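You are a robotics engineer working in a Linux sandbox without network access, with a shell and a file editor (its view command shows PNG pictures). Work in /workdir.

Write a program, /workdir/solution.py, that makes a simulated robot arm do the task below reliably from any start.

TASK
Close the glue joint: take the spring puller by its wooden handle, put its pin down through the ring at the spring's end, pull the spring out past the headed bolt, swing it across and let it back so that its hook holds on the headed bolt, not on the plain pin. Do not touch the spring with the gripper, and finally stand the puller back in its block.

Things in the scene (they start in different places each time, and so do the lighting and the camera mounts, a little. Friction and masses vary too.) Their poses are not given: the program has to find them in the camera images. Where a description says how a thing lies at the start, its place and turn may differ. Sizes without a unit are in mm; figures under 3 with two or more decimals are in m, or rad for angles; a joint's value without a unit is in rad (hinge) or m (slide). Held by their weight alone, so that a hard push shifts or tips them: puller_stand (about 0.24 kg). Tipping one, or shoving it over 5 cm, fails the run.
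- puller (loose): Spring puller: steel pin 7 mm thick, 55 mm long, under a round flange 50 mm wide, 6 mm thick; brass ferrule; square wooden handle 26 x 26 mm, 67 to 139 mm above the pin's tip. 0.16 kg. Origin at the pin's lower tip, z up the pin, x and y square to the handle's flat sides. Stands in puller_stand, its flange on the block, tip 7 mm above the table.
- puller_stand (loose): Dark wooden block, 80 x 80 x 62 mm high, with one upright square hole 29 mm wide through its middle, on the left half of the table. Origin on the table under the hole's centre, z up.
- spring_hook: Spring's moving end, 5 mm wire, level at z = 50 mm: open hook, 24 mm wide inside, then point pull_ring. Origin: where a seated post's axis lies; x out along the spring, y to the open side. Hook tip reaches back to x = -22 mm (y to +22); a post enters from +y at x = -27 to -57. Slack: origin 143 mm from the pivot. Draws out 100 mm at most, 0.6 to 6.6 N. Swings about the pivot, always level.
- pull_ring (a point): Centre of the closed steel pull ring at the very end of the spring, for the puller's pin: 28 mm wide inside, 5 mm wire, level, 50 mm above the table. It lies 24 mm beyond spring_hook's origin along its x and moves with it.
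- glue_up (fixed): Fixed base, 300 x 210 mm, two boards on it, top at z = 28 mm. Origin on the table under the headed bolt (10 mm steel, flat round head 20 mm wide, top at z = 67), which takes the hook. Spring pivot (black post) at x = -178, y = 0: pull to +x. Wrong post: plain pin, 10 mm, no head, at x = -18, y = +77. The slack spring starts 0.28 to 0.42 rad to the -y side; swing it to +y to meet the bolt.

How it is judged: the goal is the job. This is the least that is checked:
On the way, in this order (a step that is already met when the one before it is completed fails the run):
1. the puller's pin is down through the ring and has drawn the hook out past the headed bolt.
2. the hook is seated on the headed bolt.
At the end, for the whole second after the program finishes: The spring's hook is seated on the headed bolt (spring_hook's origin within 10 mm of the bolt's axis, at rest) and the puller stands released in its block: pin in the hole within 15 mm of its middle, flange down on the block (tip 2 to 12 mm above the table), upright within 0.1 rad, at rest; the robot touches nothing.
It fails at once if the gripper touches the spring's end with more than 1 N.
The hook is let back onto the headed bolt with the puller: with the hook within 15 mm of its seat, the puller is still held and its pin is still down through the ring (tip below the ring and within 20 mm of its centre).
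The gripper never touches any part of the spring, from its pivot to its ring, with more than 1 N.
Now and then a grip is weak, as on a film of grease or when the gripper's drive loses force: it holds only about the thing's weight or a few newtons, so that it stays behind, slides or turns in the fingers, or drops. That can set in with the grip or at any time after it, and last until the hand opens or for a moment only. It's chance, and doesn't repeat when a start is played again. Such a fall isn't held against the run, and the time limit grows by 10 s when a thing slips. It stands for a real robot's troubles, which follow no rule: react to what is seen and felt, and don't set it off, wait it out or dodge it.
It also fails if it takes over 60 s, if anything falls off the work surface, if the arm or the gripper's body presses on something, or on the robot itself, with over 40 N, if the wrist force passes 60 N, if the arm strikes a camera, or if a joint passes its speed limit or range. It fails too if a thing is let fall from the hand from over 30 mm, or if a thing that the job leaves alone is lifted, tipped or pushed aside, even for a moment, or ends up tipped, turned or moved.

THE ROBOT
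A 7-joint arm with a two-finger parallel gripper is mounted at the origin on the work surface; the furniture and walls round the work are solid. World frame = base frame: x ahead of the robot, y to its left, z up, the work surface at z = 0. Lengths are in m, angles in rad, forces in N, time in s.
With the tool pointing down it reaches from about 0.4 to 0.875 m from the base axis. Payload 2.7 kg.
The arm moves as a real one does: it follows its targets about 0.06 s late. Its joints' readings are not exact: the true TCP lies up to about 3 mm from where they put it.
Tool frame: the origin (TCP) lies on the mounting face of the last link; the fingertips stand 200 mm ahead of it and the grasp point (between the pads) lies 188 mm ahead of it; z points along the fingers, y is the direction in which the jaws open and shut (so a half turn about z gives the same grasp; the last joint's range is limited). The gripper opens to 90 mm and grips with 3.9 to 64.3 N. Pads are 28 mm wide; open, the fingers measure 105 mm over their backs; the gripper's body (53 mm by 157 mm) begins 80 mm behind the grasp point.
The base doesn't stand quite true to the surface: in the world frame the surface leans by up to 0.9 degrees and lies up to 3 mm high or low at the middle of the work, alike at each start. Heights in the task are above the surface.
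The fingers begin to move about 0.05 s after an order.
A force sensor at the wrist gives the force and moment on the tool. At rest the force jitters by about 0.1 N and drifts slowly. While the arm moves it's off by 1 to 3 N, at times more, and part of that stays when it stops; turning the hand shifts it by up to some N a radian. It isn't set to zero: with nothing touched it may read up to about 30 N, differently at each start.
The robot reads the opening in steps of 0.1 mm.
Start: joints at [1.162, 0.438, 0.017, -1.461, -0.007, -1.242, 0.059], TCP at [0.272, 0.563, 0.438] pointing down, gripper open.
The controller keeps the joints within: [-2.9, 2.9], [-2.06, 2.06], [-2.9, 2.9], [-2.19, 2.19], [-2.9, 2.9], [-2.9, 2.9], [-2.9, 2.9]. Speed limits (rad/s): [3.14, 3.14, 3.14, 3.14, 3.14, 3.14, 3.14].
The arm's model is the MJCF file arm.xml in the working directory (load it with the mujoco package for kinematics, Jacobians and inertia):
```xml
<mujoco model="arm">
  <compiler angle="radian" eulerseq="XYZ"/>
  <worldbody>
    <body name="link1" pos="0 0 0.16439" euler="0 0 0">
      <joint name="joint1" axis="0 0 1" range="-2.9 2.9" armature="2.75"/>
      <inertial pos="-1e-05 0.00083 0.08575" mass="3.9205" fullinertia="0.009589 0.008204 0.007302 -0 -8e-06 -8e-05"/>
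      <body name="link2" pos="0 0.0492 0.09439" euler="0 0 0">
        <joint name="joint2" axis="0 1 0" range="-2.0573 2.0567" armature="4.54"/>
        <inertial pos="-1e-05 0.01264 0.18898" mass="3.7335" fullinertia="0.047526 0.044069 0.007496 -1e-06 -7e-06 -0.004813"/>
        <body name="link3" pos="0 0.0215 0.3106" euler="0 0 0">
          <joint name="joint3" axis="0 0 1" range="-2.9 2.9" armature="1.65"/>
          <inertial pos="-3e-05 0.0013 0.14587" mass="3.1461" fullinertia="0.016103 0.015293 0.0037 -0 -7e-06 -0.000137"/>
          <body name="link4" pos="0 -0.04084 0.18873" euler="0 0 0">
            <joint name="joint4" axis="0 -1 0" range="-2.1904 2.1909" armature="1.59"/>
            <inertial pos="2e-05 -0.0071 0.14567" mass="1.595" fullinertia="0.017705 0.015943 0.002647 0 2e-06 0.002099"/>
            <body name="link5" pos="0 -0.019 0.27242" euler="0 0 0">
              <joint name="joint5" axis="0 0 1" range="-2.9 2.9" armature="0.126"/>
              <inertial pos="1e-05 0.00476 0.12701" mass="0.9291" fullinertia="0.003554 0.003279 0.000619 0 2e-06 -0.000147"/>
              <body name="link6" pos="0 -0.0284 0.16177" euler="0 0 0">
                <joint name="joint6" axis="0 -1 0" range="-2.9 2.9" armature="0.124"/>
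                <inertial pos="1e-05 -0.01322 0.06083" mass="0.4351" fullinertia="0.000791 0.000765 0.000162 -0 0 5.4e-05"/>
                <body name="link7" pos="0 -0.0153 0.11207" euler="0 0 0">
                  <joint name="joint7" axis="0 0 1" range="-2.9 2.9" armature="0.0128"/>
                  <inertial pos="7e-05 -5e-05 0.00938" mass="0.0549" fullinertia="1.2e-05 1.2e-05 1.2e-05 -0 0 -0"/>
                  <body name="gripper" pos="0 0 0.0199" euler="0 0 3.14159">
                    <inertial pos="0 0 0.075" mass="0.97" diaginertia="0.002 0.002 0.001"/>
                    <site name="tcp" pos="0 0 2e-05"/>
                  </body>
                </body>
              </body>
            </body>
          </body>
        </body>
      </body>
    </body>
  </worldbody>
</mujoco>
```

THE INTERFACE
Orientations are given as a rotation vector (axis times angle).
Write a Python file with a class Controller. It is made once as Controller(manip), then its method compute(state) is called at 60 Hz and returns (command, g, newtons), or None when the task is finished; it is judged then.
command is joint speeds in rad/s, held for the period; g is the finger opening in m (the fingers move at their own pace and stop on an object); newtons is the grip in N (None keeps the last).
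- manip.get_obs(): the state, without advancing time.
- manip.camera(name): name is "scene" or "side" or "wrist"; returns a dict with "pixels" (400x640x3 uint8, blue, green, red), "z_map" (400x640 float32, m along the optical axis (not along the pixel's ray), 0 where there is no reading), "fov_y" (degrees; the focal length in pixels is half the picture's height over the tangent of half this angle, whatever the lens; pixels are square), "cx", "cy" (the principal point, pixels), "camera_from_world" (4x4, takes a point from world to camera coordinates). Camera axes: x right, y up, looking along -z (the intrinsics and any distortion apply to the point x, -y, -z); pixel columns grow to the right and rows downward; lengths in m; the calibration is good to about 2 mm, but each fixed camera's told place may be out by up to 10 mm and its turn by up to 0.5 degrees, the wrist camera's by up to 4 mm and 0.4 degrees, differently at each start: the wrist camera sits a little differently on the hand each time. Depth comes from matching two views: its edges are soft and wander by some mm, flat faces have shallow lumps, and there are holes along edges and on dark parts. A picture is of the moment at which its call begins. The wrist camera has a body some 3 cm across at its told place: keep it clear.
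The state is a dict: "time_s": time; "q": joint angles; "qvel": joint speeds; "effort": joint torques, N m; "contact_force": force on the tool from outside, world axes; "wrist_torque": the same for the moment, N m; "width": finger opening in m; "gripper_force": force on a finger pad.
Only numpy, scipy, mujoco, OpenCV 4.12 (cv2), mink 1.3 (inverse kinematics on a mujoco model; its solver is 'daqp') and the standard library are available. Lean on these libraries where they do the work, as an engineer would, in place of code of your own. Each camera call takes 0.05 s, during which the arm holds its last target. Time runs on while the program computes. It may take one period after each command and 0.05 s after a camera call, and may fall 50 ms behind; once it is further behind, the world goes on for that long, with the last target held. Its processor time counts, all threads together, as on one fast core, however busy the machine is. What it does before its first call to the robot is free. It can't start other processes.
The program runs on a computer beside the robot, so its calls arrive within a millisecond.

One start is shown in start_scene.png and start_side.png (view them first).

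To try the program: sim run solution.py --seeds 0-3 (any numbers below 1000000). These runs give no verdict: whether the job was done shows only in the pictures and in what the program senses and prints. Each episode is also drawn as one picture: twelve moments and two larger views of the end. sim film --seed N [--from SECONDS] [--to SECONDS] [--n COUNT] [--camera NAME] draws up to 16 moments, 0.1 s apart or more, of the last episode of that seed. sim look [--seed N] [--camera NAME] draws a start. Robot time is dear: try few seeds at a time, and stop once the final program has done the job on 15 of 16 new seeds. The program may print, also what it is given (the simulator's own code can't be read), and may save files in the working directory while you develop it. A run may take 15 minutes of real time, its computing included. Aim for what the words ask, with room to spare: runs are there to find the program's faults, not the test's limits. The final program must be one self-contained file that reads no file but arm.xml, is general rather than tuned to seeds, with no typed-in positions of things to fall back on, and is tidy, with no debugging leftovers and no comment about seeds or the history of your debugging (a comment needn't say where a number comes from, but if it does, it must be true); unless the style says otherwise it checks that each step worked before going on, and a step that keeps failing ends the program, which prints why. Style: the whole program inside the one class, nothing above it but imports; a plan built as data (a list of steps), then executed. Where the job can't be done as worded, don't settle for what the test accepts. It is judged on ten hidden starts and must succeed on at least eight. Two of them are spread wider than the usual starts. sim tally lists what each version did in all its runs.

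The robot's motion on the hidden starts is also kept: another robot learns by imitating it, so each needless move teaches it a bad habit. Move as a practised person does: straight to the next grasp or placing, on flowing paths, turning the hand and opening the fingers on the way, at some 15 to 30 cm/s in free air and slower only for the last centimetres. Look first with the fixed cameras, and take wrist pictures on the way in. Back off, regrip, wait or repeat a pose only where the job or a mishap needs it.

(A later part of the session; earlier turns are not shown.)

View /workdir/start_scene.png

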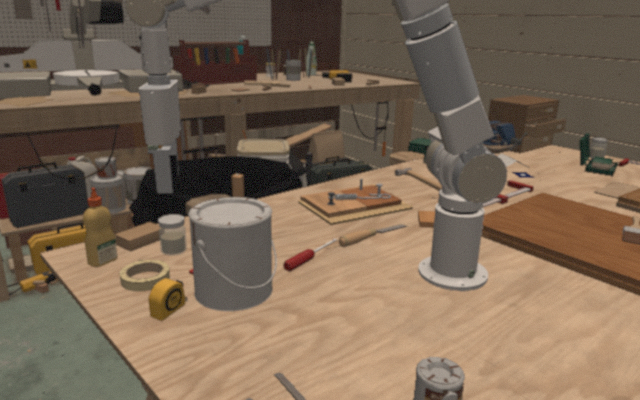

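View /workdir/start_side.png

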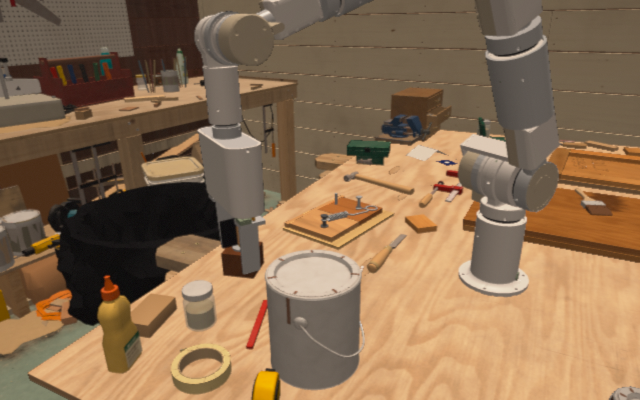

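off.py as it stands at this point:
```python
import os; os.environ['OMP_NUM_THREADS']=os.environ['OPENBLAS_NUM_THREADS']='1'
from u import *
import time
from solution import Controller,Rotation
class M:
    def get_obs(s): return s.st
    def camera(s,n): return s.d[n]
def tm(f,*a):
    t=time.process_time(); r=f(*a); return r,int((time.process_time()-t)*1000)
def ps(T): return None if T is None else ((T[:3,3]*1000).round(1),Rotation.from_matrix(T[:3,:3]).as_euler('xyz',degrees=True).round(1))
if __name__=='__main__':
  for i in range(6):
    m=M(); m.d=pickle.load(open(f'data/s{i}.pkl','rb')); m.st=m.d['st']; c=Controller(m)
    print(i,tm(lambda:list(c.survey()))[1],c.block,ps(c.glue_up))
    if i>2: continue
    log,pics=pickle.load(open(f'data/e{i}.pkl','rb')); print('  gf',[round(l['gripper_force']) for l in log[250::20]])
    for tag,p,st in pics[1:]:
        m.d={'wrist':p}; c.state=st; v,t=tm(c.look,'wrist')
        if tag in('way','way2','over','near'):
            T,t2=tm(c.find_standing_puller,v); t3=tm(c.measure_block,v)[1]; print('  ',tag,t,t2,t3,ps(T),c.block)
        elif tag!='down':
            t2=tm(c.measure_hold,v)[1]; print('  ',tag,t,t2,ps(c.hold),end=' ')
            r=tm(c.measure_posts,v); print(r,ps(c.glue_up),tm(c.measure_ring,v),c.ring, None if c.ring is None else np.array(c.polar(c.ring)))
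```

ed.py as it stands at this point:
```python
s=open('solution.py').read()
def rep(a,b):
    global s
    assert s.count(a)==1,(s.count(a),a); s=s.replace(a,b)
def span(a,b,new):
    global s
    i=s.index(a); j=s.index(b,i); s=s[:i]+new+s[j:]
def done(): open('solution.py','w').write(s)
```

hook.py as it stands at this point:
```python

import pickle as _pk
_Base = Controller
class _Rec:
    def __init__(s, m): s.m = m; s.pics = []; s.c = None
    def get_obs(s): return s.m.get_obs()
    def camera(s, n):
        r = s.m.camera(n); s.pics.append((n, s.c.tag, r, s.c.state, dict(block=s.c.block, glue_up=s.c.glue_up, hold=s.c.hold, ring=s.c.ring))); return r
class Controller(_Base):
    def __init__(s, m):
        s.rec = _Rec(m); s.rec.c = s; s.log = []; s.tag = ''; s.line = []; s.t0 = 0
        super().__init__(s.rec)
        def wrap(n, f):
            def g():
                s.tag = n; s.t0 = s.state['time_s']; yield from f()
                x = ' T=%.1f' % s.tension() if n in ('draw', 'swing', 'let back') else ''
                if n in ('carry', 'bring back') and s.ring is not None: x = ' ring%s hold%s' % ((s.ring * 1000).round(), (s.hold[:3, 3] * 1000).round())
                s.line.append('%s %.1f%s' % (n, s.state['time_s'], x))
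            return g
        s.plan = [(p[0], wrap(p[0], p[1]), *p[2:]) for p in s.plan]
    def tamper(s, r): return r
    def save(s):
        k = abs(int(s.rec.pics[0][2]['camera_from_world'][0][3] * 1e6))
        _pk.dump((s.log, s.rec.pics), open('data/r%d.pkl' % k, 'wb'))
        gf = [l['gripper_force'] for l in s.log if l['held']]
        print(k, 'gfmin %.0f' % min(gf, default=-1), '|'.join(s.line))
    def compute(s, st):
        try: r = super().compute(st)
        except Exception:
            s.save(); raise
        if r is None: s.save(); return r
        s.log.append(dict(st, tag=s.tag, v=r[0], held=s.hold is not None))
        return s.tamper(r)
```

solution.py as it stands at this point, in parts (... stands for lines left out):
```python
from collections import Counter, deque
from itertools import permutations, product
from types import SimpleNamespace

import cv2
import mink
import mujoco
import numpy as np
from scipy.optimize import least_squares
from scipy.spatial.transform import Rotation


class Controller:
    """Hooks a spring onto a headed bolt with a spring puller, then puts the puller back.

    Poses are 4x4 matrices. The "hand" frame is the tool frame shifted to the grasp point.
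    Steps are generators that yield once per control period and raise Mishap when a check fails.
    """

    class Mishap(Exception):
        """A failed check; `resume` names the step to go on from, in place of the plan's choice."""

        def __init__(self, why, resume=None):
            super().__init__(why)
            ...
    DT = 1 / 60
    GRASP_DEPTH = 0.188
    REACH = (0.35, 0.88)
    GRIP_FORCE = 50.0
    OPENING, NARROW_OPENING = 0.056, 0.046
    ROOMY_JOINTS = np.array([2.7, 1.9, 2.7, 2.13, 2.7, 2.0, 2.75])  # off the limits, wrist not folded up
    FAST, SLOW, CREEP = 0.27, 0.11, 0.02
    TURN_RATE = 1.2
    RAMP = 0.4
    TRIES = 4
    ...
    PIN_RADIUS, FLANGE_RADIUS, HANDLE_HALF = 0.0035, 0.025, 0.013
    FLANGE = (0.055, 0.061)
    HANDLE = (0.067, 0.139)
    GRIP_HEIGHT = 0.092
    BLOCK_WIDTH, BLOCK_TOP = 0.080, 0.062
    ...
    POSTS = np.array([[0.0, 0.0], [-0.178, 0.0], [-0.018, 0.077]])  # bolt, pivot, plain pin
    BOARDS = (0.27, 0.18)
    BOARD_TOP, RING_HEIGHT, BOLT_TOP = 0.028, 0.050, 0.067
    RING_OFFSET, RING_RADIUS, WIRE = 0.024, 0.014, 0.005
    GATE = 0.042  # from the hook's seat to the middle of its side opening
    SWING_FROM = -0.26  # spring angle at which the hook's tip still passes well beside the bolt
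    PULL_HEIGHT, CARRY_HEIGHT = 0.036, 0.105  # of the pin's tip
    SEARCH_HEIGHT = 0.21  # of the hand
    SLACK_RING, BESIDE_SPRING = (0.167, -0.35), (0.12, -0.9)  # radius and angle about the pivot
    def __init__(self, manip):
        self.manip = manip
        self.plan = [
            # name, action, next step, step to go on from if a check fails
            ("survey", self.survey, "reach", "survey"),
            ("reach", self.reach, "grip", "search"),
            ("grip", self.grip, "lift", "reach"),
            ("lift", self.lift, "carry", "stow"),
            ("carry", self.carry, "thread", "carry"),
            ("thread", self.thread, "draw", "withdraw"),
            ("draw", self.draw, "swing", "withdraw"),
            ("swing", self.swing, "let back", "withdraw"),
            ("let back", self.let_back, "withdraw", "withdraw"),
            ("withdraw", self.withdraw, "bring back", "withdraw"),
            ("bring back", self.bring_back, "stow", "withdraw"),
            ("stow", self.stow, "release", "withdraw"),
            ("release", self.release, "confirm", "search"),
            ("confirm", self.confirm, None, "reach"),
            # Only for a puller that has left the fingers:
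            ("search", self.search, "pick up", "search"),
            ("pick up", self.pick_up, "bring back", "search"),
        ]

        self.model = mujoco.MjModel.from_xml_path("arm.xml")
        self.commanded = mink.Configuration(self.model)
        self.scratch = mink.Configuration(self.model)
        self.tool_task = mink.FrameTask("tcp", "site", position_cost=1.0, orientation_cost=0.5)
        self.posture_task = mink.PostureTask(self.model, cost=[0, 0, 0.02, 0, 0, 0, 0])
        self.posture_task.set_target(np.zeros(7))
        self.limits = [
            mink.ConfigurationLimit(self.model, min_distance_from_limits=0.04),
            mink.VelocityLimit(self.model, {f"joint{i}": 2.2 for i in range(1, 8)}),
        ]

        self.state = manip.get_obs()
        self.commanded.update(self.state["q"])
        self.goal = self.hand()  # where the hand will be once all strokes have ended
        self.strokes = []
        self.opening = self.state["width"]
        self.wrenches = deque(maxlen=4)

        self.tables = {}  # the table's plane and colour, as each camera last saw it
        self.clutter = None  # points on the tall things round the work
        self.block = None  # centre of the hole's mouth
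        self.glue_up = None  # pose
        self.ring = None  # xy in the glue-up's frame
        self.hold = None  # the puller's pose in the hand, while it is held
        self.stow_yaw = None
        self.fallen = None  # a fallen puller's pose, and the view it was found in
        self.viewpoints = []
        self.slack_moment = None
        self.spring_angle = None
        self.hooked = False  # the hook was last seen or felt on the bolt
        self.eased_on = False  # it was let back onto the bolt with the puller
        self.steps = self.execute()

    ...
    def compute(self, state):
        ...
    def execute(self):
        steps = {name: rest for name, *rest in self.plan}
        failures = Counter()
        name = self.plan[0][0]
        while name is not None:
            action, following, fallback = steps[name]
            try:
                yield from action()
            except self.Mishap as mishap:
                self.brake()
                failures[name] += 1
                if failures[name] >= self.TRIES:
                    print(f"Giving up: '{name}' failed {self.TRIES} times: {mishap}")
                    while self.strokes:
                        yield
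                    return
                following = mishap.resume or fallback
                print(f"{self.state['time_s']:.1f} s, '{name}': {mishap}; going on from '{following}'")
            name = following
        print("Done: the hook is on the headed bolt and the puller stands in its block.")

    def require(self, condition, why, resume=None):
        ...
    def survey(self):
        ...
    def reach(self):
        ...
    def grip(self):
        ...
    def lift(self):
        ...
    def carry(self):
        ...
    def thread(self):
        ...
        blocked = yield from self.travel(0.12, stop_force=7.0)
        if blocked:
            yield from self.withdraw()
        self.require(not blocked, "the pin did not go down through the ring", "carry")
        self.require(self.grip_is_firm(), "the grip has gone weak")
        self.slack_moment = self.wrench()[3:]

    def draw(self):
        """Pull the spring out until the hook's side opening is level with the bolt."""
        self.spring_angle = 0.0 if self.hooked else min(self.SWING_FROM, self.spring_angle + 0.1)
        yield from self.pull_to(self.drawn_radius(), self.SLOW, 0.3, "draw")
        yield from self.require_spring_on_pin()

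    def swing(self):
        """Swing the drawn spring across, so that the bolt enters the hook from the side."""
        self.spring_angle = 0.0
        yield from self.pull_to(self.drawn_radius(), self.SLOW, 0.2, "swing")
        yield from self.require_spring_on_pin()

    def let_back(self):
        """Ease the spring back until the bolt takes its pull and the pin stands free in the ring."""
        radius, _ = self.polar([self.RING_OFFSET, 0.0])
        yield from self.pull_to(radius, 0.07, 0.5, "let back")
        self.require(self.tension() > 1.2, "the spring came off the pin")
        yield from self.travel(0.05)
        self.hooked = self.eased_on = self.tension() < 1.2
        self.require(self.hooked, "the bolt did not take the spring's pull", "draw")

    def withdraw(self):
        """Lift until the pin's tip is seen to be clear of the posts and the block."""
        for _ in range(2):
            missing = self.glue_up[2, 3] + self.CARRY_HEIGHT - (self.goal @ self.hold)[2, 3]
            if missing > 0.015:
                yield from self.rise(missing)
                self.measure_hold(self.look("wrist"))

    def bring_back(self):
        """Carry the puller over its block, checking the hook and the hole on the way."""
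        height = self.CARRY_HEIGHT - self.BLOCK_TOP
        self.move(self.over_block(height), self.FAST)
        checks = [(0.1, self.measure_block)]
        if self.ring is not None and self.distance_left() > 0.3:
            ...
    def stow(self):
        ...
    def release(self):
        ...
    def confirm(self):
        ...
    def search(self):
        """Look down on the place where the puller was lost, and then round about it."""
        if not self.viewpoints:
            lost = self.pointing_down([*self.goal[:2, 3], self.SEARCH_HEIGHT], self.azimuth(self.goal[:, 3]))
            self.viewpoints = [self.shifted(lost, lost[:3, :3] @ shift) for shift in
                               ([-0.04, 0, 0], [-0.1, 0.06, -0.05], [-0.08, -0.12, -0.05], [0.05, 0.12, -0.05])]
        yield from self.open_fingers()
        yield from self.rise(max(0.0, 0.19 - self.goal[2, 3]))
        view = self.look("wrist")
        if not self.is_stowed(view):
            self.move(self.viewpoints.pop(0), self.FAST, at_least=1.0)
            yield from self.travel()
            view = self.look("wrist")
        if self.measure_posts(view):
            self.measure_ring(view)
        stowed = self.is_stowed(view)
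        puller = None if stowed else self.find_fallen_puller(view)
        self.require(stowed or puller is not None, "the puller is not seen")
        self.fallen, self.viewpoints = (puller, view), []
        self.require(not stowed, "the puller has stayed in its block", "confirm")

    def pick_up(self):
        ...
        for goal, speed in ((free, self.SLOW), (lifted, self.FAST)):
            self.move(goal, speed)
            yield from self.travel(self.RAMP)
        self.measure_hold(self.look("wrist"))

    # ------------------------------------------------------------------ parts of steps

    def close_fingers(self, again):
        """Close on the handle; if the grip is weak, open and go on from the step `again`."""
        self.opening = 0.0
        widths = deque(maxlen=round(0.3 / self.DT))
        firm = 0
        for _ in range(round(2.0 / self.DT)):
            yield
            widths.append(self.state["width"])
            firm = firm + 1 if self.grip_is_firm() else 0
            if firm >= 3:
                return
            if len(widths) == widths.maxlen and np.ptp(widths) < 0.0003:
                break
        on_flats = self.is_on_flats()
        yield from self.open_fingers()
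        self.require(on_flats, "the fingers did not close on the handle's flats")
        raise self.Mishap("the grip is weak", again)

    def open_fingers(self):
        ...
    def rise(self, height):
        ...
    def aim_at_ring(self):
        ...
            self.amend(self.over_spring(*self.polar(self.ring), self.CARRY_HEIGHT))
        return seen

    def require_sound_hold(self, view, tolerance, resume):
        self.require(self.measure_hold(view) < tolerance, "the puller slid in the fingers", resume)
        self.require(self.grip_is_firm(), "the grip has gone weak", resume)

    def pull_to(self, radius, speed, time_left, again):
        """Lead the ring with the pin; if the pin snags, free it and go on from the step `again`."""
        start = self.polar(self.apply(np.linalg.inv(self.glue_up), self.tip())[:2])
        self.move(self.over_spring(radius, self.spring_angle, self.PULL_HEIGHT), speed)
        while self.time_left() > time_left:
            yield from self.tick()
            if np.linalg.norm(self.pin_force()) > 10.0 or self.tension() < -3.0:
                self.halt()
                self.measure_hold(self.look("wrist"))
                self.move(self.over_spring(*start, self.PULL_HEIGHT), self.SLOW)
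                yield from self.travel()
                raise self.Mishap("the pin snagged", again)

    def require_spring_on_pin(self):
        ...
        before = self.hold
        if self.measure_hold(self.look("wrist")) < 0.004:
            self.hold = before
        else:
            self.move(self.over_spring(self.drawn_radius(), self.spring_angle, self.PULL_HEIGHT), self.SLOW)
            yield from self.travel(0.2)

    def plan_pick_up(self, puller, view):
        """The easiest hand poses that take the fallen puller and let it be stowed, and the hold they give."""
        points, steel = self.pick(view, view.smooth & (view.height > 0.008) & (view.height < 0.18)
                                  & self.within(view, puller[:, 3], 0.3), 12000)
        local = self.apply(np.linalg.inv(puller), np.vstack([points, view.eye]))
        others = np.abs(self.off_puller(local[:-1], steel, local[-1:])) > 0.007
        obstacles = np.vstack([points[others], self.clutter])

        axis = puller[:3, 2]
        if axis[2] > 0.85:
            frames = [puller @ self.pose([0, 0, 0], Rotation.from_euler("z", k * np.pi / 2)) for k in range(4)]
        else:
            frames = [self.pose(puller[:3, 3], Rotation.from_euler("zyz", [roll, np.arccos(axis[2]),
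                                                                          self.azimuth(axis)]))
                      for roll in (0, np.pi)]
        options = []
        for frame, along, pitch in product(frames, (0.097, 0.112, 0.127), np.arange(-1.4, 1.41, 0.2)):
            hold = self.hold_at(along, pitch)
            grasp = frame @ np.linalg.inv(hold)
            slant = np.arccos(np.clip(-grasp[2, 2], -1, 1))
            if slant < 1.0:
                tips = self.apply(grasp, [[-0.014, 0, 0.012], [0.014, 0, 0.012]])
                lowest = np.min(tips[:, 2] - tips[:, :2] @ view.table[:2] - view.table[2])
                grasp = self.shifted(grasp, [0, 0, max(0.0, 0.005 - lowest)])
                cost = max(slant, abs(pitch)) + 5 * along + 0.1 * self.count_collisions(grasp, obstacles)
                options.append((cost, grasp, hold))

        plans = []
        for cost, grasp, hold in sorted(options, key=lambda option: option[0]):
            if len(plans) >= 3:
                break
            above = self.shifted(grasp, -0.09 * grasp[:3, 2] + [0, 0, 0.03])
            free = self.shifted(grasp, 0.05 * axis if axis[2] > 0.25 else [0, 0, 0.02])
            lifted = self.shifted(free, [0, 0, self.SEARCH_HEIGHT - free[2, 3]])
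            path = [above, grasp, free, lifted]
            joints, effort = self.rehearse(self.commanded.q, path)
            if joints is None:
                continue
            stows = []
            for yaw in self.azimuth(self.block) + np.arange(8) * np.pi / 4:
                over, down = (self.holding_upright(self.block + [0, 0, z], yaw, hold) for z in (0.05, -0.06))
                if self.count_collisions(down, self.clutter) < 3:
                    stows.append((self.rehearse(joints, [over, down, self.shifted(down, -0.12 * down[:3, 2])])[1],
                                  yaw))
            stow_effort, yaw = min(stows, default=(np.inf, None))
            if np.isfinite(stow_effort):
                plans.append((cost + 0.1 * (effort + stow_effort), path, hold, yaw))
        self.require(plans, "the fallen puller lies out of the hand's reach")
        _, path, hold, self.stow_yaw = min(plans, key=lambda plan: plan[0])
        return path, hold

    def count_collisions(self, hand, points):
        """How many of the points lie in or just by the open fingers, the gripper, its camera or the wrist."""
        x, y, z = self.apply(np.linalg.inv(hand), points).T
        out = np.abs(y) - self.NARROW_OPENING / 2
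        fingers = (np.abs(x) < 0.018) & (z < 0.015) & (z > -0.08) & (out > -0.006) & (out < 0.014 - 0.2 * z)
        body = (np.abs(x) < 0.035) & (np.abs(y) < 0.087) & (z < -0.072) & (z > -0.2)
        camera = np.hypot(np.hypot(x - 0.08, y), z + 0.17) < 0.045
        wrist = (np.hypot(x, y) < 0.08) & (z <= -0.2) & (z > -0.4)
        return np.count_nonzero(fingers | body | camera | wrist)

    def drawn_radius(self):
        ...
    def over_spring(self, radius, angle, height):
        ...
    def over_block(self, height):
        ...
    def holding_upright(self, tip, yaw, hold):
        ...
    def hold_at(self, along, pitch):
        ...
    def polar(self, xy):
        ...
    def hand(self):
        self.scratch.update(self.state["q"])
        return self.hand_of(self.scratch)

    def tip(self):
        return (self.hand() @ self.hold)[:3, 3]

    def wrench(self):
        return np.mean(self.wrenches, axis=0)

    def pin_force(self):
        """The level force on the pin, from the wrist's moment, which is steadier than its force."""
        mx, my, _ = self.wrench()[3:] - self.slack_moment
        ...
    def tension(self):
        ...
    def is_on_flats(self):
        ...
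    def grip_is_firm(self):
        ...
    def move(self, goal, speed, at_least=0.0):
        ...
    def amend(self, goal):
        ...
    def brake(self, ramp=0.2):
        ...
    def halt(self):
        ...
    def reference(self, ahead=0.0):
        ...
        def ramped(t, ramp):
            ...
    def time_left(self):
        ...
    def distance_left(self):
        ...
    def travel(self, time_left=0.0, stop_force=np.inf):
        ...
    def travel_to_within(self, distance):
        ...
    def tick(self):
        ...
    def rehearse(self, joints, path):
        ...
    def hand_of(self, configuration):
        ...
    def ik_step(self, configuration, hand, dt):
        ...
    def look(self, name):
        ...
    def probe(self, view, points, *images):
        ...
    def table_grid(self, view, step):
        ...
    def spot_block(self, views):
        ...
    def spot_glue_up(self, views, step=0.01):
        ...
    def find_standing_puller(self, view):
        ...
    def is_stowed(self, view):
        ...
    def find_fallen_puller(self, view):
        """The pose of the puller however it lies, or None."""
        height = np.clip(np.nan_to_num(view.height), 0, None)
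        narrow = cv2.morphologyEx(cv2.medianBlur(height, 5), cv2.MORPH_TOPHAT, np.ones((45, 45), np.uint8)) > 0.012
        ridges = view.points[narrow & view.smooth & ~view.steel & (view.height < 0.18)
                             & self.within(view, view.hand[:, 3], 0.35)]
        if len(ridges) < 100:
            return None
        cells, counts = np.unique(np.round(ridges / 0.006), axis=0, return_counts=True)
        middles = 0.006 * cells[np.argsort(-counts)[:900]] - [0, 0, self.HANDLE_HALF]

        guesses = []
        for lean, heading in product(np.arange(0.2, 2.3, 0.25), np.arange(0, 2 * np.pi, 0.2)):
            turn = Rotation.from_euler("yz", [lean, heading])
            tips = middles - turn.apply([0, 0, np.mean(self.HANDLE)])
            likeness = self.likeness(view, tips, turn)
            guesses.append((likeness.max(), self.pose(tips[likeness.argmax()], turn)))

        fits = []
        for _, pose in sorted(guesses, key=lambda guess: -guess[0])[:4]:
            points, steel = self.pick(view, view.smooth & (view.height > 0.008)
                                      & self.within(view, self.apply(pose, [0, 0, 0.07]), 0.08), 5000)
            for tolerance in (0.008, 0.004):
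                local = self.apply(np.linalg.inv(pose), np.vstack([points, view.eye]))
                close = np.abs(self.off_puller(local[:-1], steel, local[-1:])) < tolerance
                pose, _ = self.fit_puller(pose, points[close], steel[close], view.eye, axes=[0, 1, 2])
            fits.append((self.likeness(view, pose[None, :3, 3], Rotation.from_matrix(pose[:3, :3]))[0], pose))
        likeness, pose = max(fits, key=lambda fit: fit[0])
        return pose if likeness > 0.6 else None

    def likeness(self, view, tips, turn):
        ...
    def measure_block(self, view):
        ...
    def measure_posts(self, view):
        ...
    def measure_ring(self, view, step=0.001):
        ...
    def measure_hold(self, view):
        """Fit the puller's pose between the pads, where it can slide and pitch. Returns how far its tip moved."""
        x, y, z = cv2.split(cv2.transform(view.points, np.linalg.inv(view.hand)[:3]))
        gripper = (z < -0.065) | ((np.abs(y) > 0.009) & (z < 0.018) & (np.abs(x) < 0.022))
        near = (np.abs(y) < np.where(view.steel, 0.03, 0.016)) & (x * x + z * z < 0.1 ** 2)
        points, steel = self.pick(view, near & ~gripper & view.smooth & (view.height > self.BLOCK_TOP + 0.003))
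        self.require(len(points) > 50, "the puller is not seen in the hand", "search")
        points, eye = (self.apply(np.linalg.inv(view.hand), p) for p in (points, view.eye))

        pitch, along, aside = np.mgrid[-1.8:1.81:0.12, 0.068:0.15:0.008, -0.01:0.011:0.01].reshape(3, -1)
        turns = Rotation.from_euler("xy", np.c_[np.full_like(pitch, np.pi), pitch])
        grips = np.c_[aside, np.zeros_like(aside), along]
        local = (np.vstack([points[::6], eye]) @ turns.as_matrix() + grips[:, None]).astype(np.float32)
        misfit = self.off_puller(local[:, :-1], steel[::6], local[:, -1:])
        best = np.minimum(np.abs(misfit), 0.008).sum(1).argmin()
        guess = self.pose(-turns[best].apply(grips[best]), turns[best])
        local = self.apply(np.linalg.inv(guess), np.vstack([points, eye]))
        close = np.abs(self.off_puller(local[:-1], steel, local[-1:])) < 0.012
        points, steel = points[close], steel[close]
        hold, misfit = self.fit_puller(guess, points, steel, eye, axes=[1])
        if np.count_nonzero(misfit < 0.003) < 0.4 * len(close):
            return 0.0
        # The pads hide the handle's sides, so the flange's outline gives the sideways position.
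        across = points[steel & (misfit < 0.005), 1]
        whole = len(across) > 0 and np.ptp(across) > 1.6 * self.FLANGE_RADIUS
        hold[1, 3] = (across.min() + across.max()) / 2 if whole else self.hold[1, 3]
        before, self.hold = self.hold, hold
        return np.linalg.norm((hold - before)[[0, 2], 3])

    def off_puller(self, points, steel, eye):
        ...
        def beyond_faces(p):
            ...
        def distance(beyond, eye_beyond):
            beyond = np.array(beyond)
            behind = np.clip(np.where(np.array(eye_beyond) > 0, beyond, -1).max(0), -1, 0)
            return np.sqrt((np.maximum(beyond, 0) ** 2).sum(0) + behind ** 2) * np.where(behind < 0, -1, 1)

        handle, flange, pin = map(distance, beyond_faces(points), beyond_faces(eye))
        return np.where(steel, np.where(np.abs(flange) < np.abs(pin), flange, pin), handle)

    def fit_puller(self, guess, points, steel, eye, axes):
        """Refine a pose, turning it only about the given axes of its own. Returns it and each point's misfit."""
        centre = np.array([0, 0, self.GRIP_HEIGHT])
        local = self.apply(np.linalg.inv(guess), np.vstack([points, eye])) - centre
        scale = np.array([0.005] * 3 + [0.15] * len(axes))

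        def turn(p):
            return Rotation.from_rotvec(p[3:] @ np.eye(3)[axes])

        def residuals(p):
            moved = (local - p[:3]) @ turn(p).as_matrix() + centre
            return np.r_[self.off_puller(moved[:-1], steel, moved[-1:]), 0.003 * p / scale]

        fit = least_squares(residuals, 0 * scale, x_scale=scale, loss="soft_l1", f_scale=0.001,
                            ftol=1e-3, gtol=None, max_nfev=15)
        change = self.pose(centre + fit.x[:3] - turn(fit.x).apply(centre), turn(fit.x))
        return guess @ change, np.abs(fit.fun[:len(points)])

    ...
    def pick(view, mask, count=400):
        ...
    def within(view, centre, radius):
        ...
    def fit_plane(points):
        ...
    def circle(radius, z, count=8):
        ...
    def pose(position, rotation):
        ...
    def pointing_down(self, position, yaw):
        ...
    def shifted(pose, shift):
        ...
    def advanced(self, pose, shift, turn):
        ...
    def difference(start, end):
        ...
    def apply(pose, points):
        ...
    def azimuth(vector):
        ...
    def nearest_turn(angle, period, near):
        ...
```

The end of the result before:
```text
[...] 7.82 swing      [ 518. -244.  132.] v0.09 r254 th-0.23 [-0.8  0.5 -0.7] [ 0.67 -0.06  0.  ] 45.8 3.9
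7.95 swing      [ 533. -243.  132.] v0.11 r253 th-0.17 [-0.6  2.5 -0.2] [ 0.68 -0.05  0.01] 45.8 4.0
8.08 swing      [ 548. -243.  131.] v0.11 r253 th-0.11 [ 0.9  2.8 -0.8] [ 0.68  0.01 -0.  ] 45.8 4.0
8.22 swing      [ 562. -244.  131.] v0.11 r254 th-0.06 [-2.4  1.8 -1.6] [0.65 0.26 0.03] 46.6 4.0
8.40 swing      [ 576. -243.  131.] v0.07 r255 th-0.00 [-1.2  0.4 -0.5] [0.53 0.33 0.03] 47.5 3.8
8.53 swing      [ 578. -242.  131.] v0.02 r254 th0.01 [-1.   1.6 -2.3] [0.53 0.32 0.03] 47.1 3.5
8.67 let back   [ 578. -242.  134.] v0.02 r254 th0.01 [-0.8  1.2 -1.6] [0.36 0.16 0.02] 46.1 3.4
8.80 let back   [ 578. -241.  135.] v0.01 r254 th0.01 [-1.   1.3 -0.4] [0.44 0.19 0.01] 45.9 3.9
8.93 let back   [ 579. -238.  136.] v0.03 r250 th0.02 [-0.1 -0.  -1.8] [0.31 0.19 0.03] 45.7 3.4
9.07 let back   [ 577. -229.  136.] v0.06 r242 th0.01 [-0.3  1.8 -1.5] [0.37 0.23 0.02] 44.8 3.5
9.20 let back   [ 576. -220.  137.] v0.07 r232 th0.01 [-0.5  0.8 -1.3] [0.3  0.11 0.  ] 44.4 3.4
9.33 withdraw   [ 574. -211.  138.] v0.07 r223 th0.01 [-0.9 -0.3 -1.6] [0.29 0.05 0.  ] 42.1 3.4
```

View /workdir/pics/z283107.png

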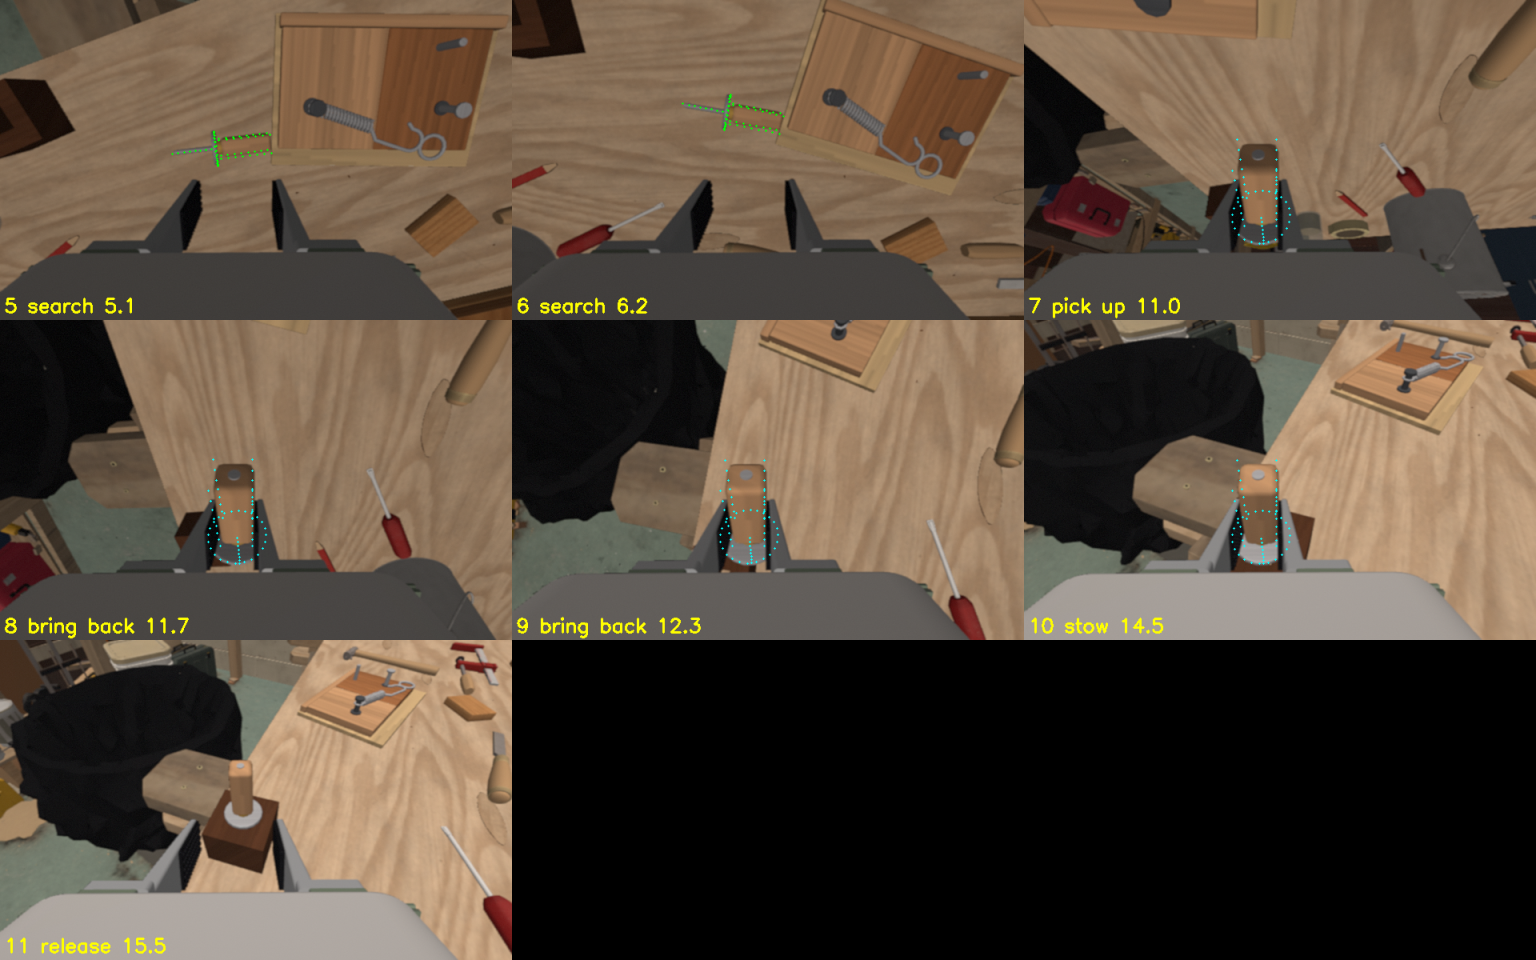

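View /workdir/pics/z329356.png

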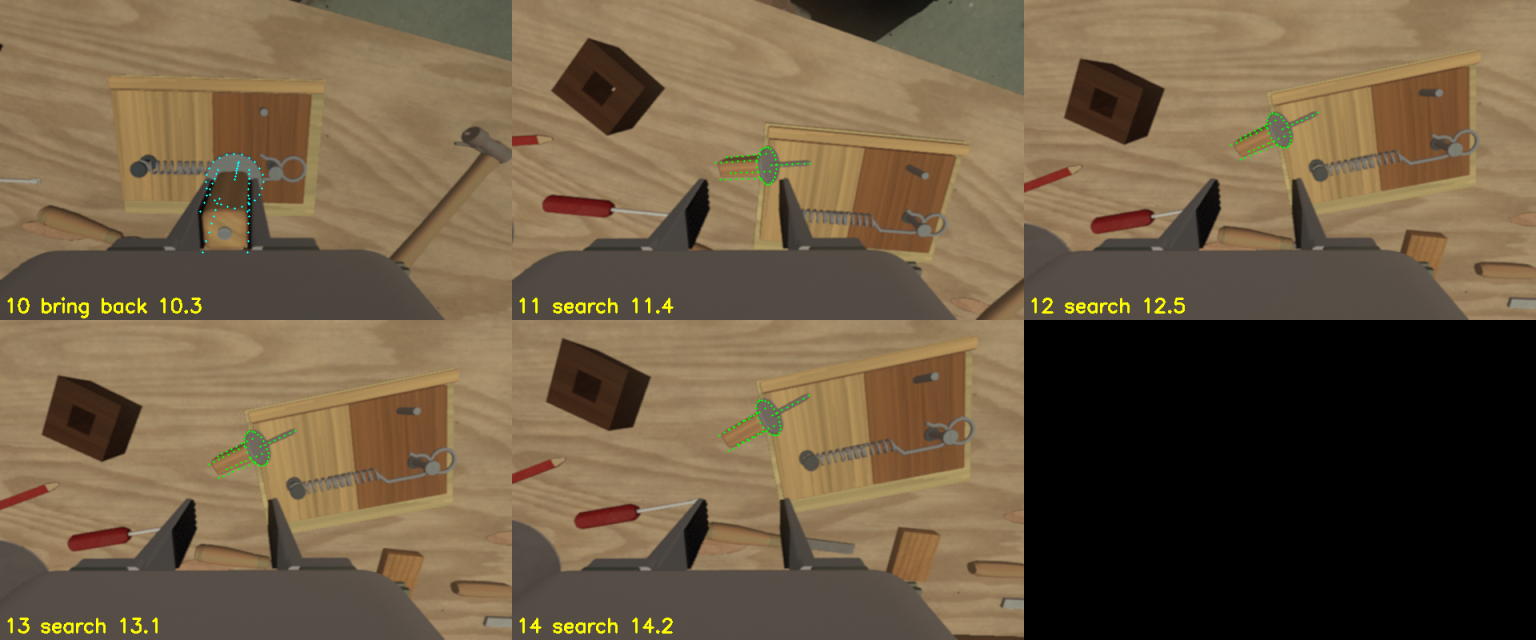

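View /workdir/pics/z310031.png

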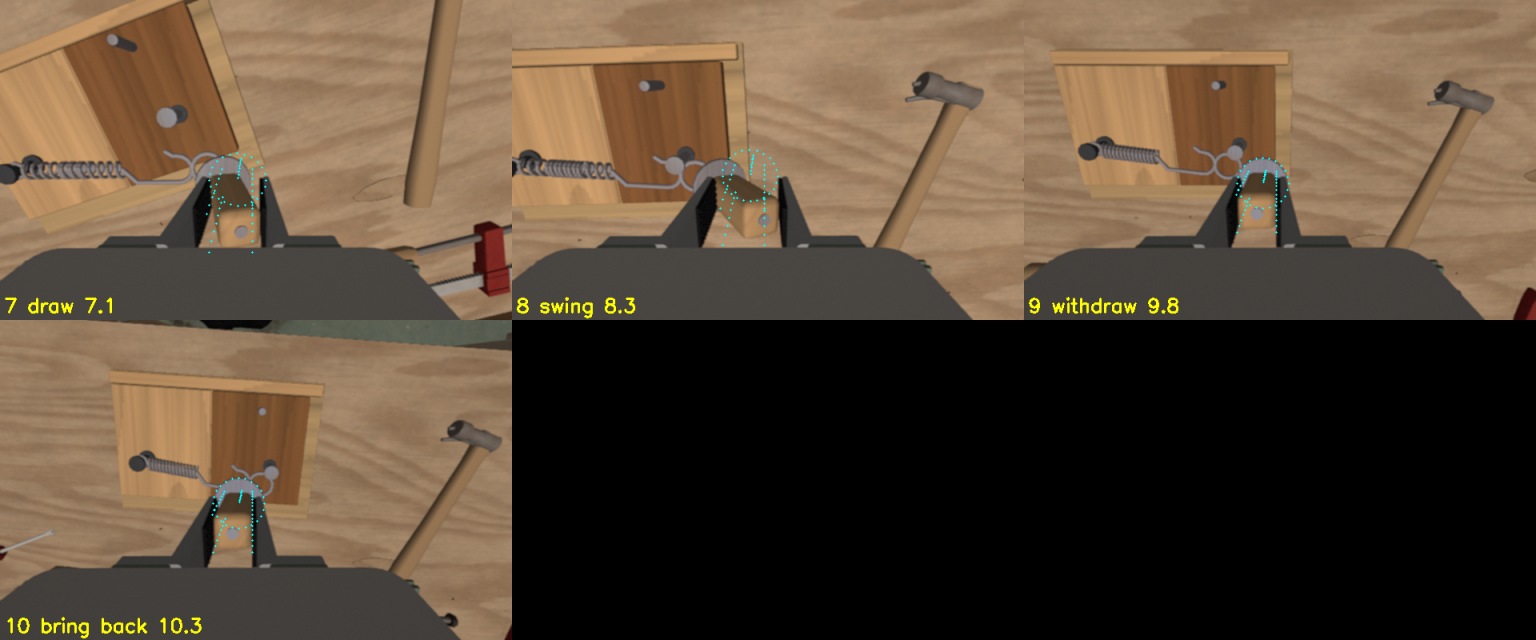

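```bash
cd /workdir; cp data/r329356.pkl data/fall1.pkl; cat > cov.py <<'E'
from off import *
log,pics=pickle.load(open('data/fall1.pkl','rb'))
m=M(); m.st=log[0]; c=Controller(m); m.d={p[0]:p[2] for p in pics[:3]}; list(c.survey())
n,tag,p,st,S=pics[12]; m.d={'wrist':p}; c.state=st; c.__dict__.update(S); v=c.look('wrist'); c.commanded.update(st['q']); c.goal=c.hand()
T=c.find_fallen_puller(v)
d=np.linalg.norm(c.clutter[:,:2]-c.block[:2],axis=1); print(len(c.clutter),(d<.18).sum())
for pitch in (-1.4,-1.2,-1,-.8,-.6,.6,.8,1,1.2,1.4):
    h=c.hold_at(.1,pitch); o=[]
    for yaw in c.azimuth(c.block)+np.arange(-3,5)*np.pi/4:
        a,b=(c.holding_upright(c.block+[0,0,z],yaw,h) for z in (.05,-.06))
        q,e=c.rehearse(st['q'],[a,b,c.shifted(b,-.12*b[:3,2])]); o.append(('ok' if q is not None else 'j%s'%(1+np.flatnonzero(abs(c.scratch.q)>c.ROOMY_JOINTS)))+'/%d'%c.count_collisions(b,c.clutter))
    print(pitch,o)
try: r,t=tm(c.plan_pick_up,T,v); print(t,ps(r[1]),ps(r[0][1]))
except c.Mishap as e: print(e)
v.smooth[:]=False
for xy in ((.52,.15),(.45,-.15),(.62,.3)):
  for lean in (1.1,1.73,2.05):
    o=[]
    for h in np.arange(12)*np.pi/6:
        R=Rotation.from_euler('yz',[lean,h]); T=c.pose(np.r_[xy,.02]-R.apply([0,0,.1]),R)
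        try: r=c.plan_pick_up(T,v); o.append('%4.1f'%np.arctan2(r[1][0,3],r[1][2,3]) if c.stow_yaw is not None else ' lay')
        except c.Mishap: o.append('  --')
    print(xy,lean,*o)
E
python cov.py
```

```text
3000 0
-1.4 ['j[6]/0', 'ok/90', 'j[4]/275', 'j[4]/0', 'j[4]/0', 'ok/0', 'j[6]/0', 'j[6]/0']
-1.2 ['j[6]/0', 'ok/0', 'j[4]/177', 'j[4]/0', 'j[4]/0', 'ok/0', 'j[6]/0', 'j[6]/0']
-1 ['j[6]/0', 'ok/0', 'j[]/0', 'j[4]/0', 'ok/0', 'ok/0', 'j[6]/0', 'j[6]/0']
-0.8 ['ok/0', 'ok/0', 'j[]/0', 'j[4]/0', 'ok/0', 'ok/0', 'j[6]/0', 'j[7]/0']
-0.6 ['ok/0', 'ok/0', 'j[4]/0', 'j[4]/0', 'ok/0', 'ok/0', 'ok/0', 'j[7]/0']
0.6 ['ok/0', 'ok/0', 'ok/0', 'ok/0', 'ok/0', 'ok/0', 'j[4]/0', 'j[7]/0']
0.8 ['ok/0', 'ok/0', 'j[6]/0', 'j[6]/0', 'ok/0', 'ok/0', 'j[4]/0', 'j[4]/0']
1 ['ok/0', 'ok/0', 'j[6]/0', 'j[6]/0', 'j[6]/0', 'ok/0', 'j[4]/0', 'j[4]/0']
1.2 ['j[4]/0', 'ok/0', 'j[6]/0', 'j[6]/0', 'j[6]/0', 'ok/4', 'j[4]/177', 'j[4]/0']
1.4 ['ok/0', 'ok/0', 'j[6]/0', 'j[6]/0', 'j[6]/0', 'ok/90', 'j[4]/275', 'j[4]/0']
the fallen puller lies out of the hand's reach
(0.52, 0.15) 1.1 -0.6 -0.6 -0.6 -0.6 -0.6  1.0  1.0  1.0 -0.6 -0.6 -0.6 -0.6
(0.52, 0.15) 1.73 -1.0 -1.0 -0.8 -0.8 -0.8   --   --   -- -1.2 -0.8 -0.8 -0.8
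(0.52, 0.15) 2.05 -1.4 -1.4 -1.2 -1.2 -1.2   --   --   --   -- -1.2 -1.2 -1.2
(0.45, -0.15) 1.1 -0.6 -0.6 -0.6  1.0  1.2  1.2  1.2  1.2 -0.6 -0.6 -0.6 -0.6
(0.45, -0.15) 1.73 -0.8 -0.8 -0.8   --   --   --   --   -- -0.8 -0.8 -0.8 -0.8
(0.45, -0.15) 2.05 -1.2 -1.2 -1.2   --   --   --   --   -- -1.2 -1.2 -1.2 -1.2
(0.62, 0.3) 1.1 -0.8 -0.8 -0.6 -0.6 -0.6 -0.6  0.6  0.6  0.6 -0.6 -0.6 -0.6
(0.62, 0.3) 1.73 -1.2 -1.2 -1.2 -0.8 -0.8 -0.8  1.2  1.2 -0.8 -0.8 -0.8 -1.0
(0.62, 0.3) 2.05   --   --   -- -1.2 -1.2 -1.2   --  1.4 -1.2 -1.2 -1.2 -1.4
```

```bash
cd /workdir; python - <<'E'
from ed import *
rep("                yield from action()\n","                following = (yield from action()) or following\n")
rep('''    Steps are generators that yield once per control period and raise Mishap when a check fails.
''','''    Steps are generators that yield once per control period. They raise Mishap when a check fails,
    and may return the name of a step to skip to.
''')
rep('''            ("pick up", self.pick_up, "bring back", "search"),
''','''            ("pick up", self.pick_up, "bring back", "search"),
            ("turn round", self.turn_round, "search", "search"),
''')
span('''        stowed = self.is_stowed(view)''','''    def close_fingers''','''        if self.is_stowed(view):
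            self.viewpoints = []
            return "confirm"
        puller = self.find_fallen_puller(view)
        self.require(puller is not None, "the puller is not seen")
        self.viewpoints = []
        points, steel = self.pick(view, view.smooth & (view.height > 0.008) & (view.height < 0.18), 12000)
        others = points[self.misfit(puller, points, steel, view.eye) > 0.007]
        self.fallen = SimpleNamespace(pose=puller, view=view, obstacles=np.vstack([others, self.clutter]))

    def pick_up(self):
        """Take the fallen puller with the hand aslant, so that it can be stood in its block."""
        choice = self.plan_standing_up(self.fallen.pose)
        self.require(choice is not None, "the puller cannot be stood up from the way it lies", "turn round")
        path, hold, self.stow_yaw = choice
        yield from self.take(path, hold)

    def turn_round(self):
        """Take the fallen puller from above and lay it where and how it can be stood up."""
        choice = self.plan_turning_round()
        self.require(choice is not None, "the fallen puller lies out of the hand's reach")
        path, hold, laid = choice
        yield from self.take(path, hold)
        down = laid @ np.linalg.inv(self.hold)
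        self.move(self.shifted(down, [0, 0, 0.12]), self.FAST)
        yield from self.travel(0.3)
        self.move(self.shifted(down, [0, 0, 0.012]), 0.16)
        if not (yield from self.travel(0.3, stop_force=7.0)):
            self.move(down, self.CREEP)
            yield from self.travel(stop_force=4.0)

    # ------------------------------------------------------------------ parts of steps

    def take(self, path, hold):
        above, grasp, free, lifted = path
        self.opening = self.NARROW_OPENING
        self.move(above, self.FAST)
        yield from self.travel(0.25)
        self.move(self.shifted(grasp, -0.015 * grasp[:3, 2]), 0.16)
        blocked = yield from self.travel(0.3, stop_force=10.0)
        self.require(not blocked, "the fingers met something on the way down")
        self.move(grasp, 0.04)
        yield from self.travel(stop_force=6.0)
        yield from self.close_fingers(again="search")
        self.hold = hold
        for goal, speed in ((free, self.SLOW), (lifted, self.FAST)):
            self.move(goal, speed)
            yield from self.travel(self.RAMP)
        self.measure_hold(self.look("wrist"))

''')
span('    def plan_pick_up','    def count_collisions','''    def ways_to_take(self, puller, pitch_cost):
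        """Clear, reachable ways to take a fallen puller, easiest first: (hand poses, hold, last joints)."""
        axis, table = puller[:3, 2], self.fallen.view.table
        if axis[2] > 0.85:
            turns = [Rotation.from_matrix(puller[:3, :3]) * Rotation.from_euler("z", roll)
                     for roll in np.arange(4) * np.pi / 2]
        else:
            turns = [Rotation.from_euler("zyz", [roll, np.arccos(axis[2]), self.azimuth(axis)]) for roll in (0, np.pi)]
        options = []
        for turn, along, pitch in product(turns, (0.097, 0.112, 0.127), np.arange(-2.0, 2.01, 0.2)):
            hold = self.hold_at(along, pitch)
            grasp = self.pose(puller[:3, 3], turn) @ np.linalg.inv(hold)
            slant = np.arccos(np.clip(-grasp[2, 2], -1, 1))
            if slant > 1.0:
                continue
            tips = self.apply(grasp, [[-0.014, 0, 0.012], [0.014, 0, 0.012]])
            lowest = np.min(tips[:, 2] - tips[:, :2] @ table[:2] - table[2])
            grasp = self.shifted(grasp, [0, 0, max(0.0, 0.005 - lowest)])
            collisions = self.count_collisions(grasp, self.fallen.obstacles)
            if collisions < 10:
                turning = np.linalg.norm(self.difference(self.goal, grasp)[1])
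                cost = max(slant, pitch_cost * abs(pitch)) + 5 * along + 0.1 * (collisions + turning)
                options.append((cost, grasp, hold))

        for _, grasp, hold in sorted(options, key=lambda option: option[0]):
            above = self.shifted(grasp, -0.09 * grasp[:3, 2] + [0, 0, 0.03])
            free = self.shifted(grasp, 0.05 * axis if axis[2] > 0.25 else [0, 0, 0.02])
            path = [above, grasp, free, self.shifted(free, [0, 0, self.SEARCH_HEIGHT - free[2, 3]])]
            joints, _ = self.rehearse(self.commanded.q, path)
            if joints is not None:
                yield path, hold, joints

    def plan_standing_up(self, puller):
        """(hand poses, hold, yaw in the block) for a fallen puller, or None if the arm cannot stow it."""
        for path, hold, joints in islice(self.ways_to_take(puller, pitch_cost=1.0), 8):
            stows = [(np.inf, 0.0)]
            for yaw in self.azimuth(self.block) + np.arange(8) * np.pi / 4:
                over, down = (self.holding_upright(self.block + [0, 0, z], yaw, hold) for z in (0.05, -0.06))
                if self.count_collisions(down, self.clutter) < 3:
                    _, effort = self.rehearse(joints, [over, down, self.shifted(down, -0.12 * down[:3, 2])])
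                    stows.append((effort, yaw))
            effort, yaw = min(stows)
            if np.isfinite(effort):
                return path, hold, yaw
        return None

    def plan_turning_round(self, step=0.01):
        """(hand poses, hold, pose on the barest patch of table) for a fallen puller, or None."""
        view, puller = self.fallen.view, self.fallen.pose
        grid, _ = self.table_grid(view, step)
        _, height = self.probe(view, grid, view.height)
        vacated = np.linalg.norm((grid - self.apply(puller, [0, 0, 0.085]))[..., :2], axis=-1) < 0.09
        bare = cv2.medianBlur(((np.abs(height) < 0.006) | vacated).astype(np.uint8), 3)
        room = np.minimum(cv2.distanceTransform(bare, cv2.DIST_L2, 5) * step,
                          KDTree(self.fallen.obstacles[:, :2]).query(grid[..., :2], k=[20])[0][..., 0])
        radius = np.hypot(grid[..., 0], grid[..., 1])
        spot = grid.reshape(-1, 3)[np.argmax(room * (radius > 0.5) * (radius < 0.72))]
        lean = np.pi / 2 + np.arcsin((self.FLANGE_RADIUS - self.HANDLE_HALF) / (self.HANDLE[1] - self.FLANGE[1]))

        def lying(roll, heading):
            turn = Rotation.from_euler("zyz", [roll, lean, heading])
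            return self.pose(spot + [0, 0, self.FLANGE_RADIUS] - turn.apply([0, 0, self.FLANGE[1]]), turn)

        headings = self.azimuth(spot) + np.linspace(-np.pi / 2, np.pi / 2, 5)
        ways = list(islice(self.ways_to_take(puller, pitch_cost=0.1), 6))
        for heading in sorted(headings, key=lambda angle: -np.cos(angle - self.azimuth(puller[:, 2]))):
            if self.plan_standing_up(lying(0, heading)) is None:
                continue
            for (path, hold, joints), roll in product(ways, (0, np.pi)):
                down = lying(roll, heading) @ np.linalg.inv(hold)
                if down[2, 2] < -0.8 and self.rehearse(joints, [self.shifted(down, [0, 0, 0.12]), down])[1] < np.inf:
                    return path, hold, lying(roll, heading)
        return None

''')
rep("import permutations, product","import islice, permutations, product")
rep("from scipy.spatial.transform","from scipy.spatial import KDTree\nfrom scipy.spatial.transform")
rep('''    def fit_puller(''','''    def misfit(self, puller, points, steel, eye):
        local = self.apply(np.linalg.inv(puller), np.vstack([points, eye]))
        return np.abs(self.off_puller(local[:-1], steel, local[-1:]))

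    def fit_puller(''')
rep('''                local = self.apply(np.linalg.inv(pose), np.vstack([points, view.eye]))
                close = np.abs(self.off_puller(local[:-1], steel, local[-1:])) < tolerance
''','''                close = self.misfit(pose, points, steel, view.eye) < tolerance
''')
rep('''        local = self.apply(np.linalg.inv(guess), np.vstack([points, eye]))
        close = np.abs(self.off_puller(local[:-1], steel, local[-1:])) < 0.012
''','''        close = self.misfit(guess, points, steel, eye) < 0.012
''')
rep('''        self.require(len(points) > 50, "the puller is not seen in the hand", "search")
''','''        if len(points) < 50 or not self.is_on_flats():
            return 0.0
''')
rep("-1.8:1.81:0.12","-2.04:2.05:0.12")
# pulling
span('    def draw(self)','    def withdraw','''    def draw(self):
        """Pull the spring out until the hook's side opening is level with the bolt."""
        self.spring_angle = 0.0 if self.hooked else min(self.SWING_FROM, self.spring_angle + 0.1)
        yield from self.pull(0.3)

    def swing(self):
        """Swing the drawn spring across, so that the bolt enters the hook from the side."""
        self.spring_angle = 0.0
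        yield from self.pull(0.2)

    def let_back(self):
        """Ease the spring back until the bolt takes its pull and the pin stands free in the ring."""
        radius, _ = self.polar([self.RING_OFFSET, 0.0])
        yield from self.lead_ring(radius, 0.0, 0.07, 0.55)
        eased = self.tension() > 1.2
        yield from self.travel(0.05)
        self.hooked = self.tension() < 1.2
        self.require(self.hooked, "the bolt did not take the spring's pull", "draw")
        self.require(eased, "the spring came off the pin", "withdraw")
        self.eased_on = True

    def slacken(self):
        """Lead the spring back to where it lies slack, so that the puller can be gripped afresh."""
        if self.pin_polar()[1] > -0.08:
            return "let back"
        radius, _ = self.SLACK_RING
        self.move(self.over_spring(radius, self.SWING_FROM, self.PULL_HEIGHT), self.SLOW)
        yield from self.travel()

''')
span('    def pull_to','    def ways_to_take','''    def pull(self, time_left):
        """Take the ring out to its full draw at the spring angle, making up for any slide in the fingers."""
        yield from self.lead_ring(self.drawn_radius(), self.spring_angle, self.SLOW, time_left, pry_limit=0.003)
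        self.require(self.tension() > 1.5, "no pull of the spring is felt", "withdraw")
        before = self.hold
        if self.measure_hold(self.look("wrist")) < 0.004:
            self.hold = before
        else:
            yield from self.lead_ring(self.drawn_radius(), self.spring_angle, self.SLOW, time_left)

    def lead_ring(self, radius, angle, speed, time_left, pry_limit=np.inf):
        """Move the pin in the ring, minding that it does not snag and that the jaws are not pried open."""
        start = self.pin_polar()
        self.move(self.over_spring(radius, angle, self.PULL_HEIGHT), speed)
        while self.time_left() > time_left:
            yield from self.tick()
            self.require(self.state["width"] < 2 * self.HANDLE_HALF + pry_limit,
                         "the spring is prying the fingers open", "slacken")
            if np.linalg.norm(self.pin_force()) > 10.0 or self.tension() < -3.0:
                self.halt()
                self.measure_hold(self.look("wrist"))
                self.move(self.over_spring(*start, self.PULL_HEIGHT), self.SLOW)
                yield from self.travel()
                raise self.Mishap("the pin snagged")

''')
rep('''    def wrench(self)''','''    def pin_polar(self):
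        return self.polar(self.apply(np.linalg.inv(self.glue_up), self.tip())[:2])

    def wrench(self)''')
rep('self.draw, "swing", "withdraw"','self.draw, "swing", "draw"')
rep('self.swing, "let back", "withdraw"','self.swing, "let back", "swing"')
rep('self.let_back, "withdraw", "withdraw"','self.let_back, "withdraw", "let back"')
rep('''            # Only for a puller that has left the fingers:
''','''            # Only after a weak grip:
            ("slacken", self.slacken, "withdraw", "withdraw"),
''')
done()
E
sed -i "s/; yield from f()/; r = yield from f()/; s/^\(\s*\)s.line.append.*/&\n\1return r/" hook.py
python - <<'E'
from off import *
from types import SimpleNamespace
log,pics=pickle.load(open('data/fall1.pkl','rb'))
m=M(); m.st=log[0]; c=Controller(m); m.d={p[0]:p[2] for p in pics[:3]}; list(c.survey())
n,tag,p,st,S=pics[12]; m.d={'wrist':p}; c.state=st; c.__dict__.update(S); v=c.look('wrist'); c.commanded.update(st['q']); c.goal=c.hand()
T=c.find_fallen_puller(v)
P,S=c.pick(v, v.smooth & (v.height > 0.008) & (v.height < 0.18), 12000)
c.fallen=SimpleNamespace(pose=T,view=v,obstacles=np.vstack([P[c.misfit(T,P,S,v.eye)>.007],c.clutter]))
print(tm(c.plan_standing_up,T)); r,t=tm(c.plan_turning_round); print(t,r and (ps(r[1]),ps(r[2])))
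log,pics=pickle.load(open('data/r290737.pkl','rb'))
t=np.array([l['time_s'] for l in log]); q=np.array([l['q'] for l in log]); qv=np.array([l['qvel'] for l in log]); V=np.array([l['v'] for l in log])
qr=q[0]+np.cumsum(V,0)/60-V/60; e=qr-q
for j in range(7):
    A=np.c_[qv[:,j],np.tanh(qv[:,j]/.01),np.gradient(qv[:,j],t),np.ones(len(t))]; x=np.linalg.lstsq(A,e[:,j])[0]; print(j,x,np.std(A@x-e[:,j]))
E
```

```text
(None, 335)
275 ((array([ 88.2,   0. , -40.4]), array([ -0. ,  65.4, 180. ])), (array([507.6,  92.4,  29.3]), array([180. , -81.2, 107. ])))
0 [ 0.0547  0.0013  0.002  -0.0002] 0.001574645226814346
1 [0.0649 0.0017 0.0044 0.0013] 0.002950235086955612
2 [0.0758 0.0001 0.0024 0.0002] 0.0017302422662068945
3 [ 0.0611  0.0024  0.0029 -0.0007] 0.0024404877898437554
4 [ 0.0891 -0.0009  0.0005 -0.0002] 0.0009876607398385485
5 [0.0545 0.0019 0.0016 0.0002] 0.002192475551719557
6 [0.055  0.0001 0.0008 0.0001] 0.0007181416076975342
```

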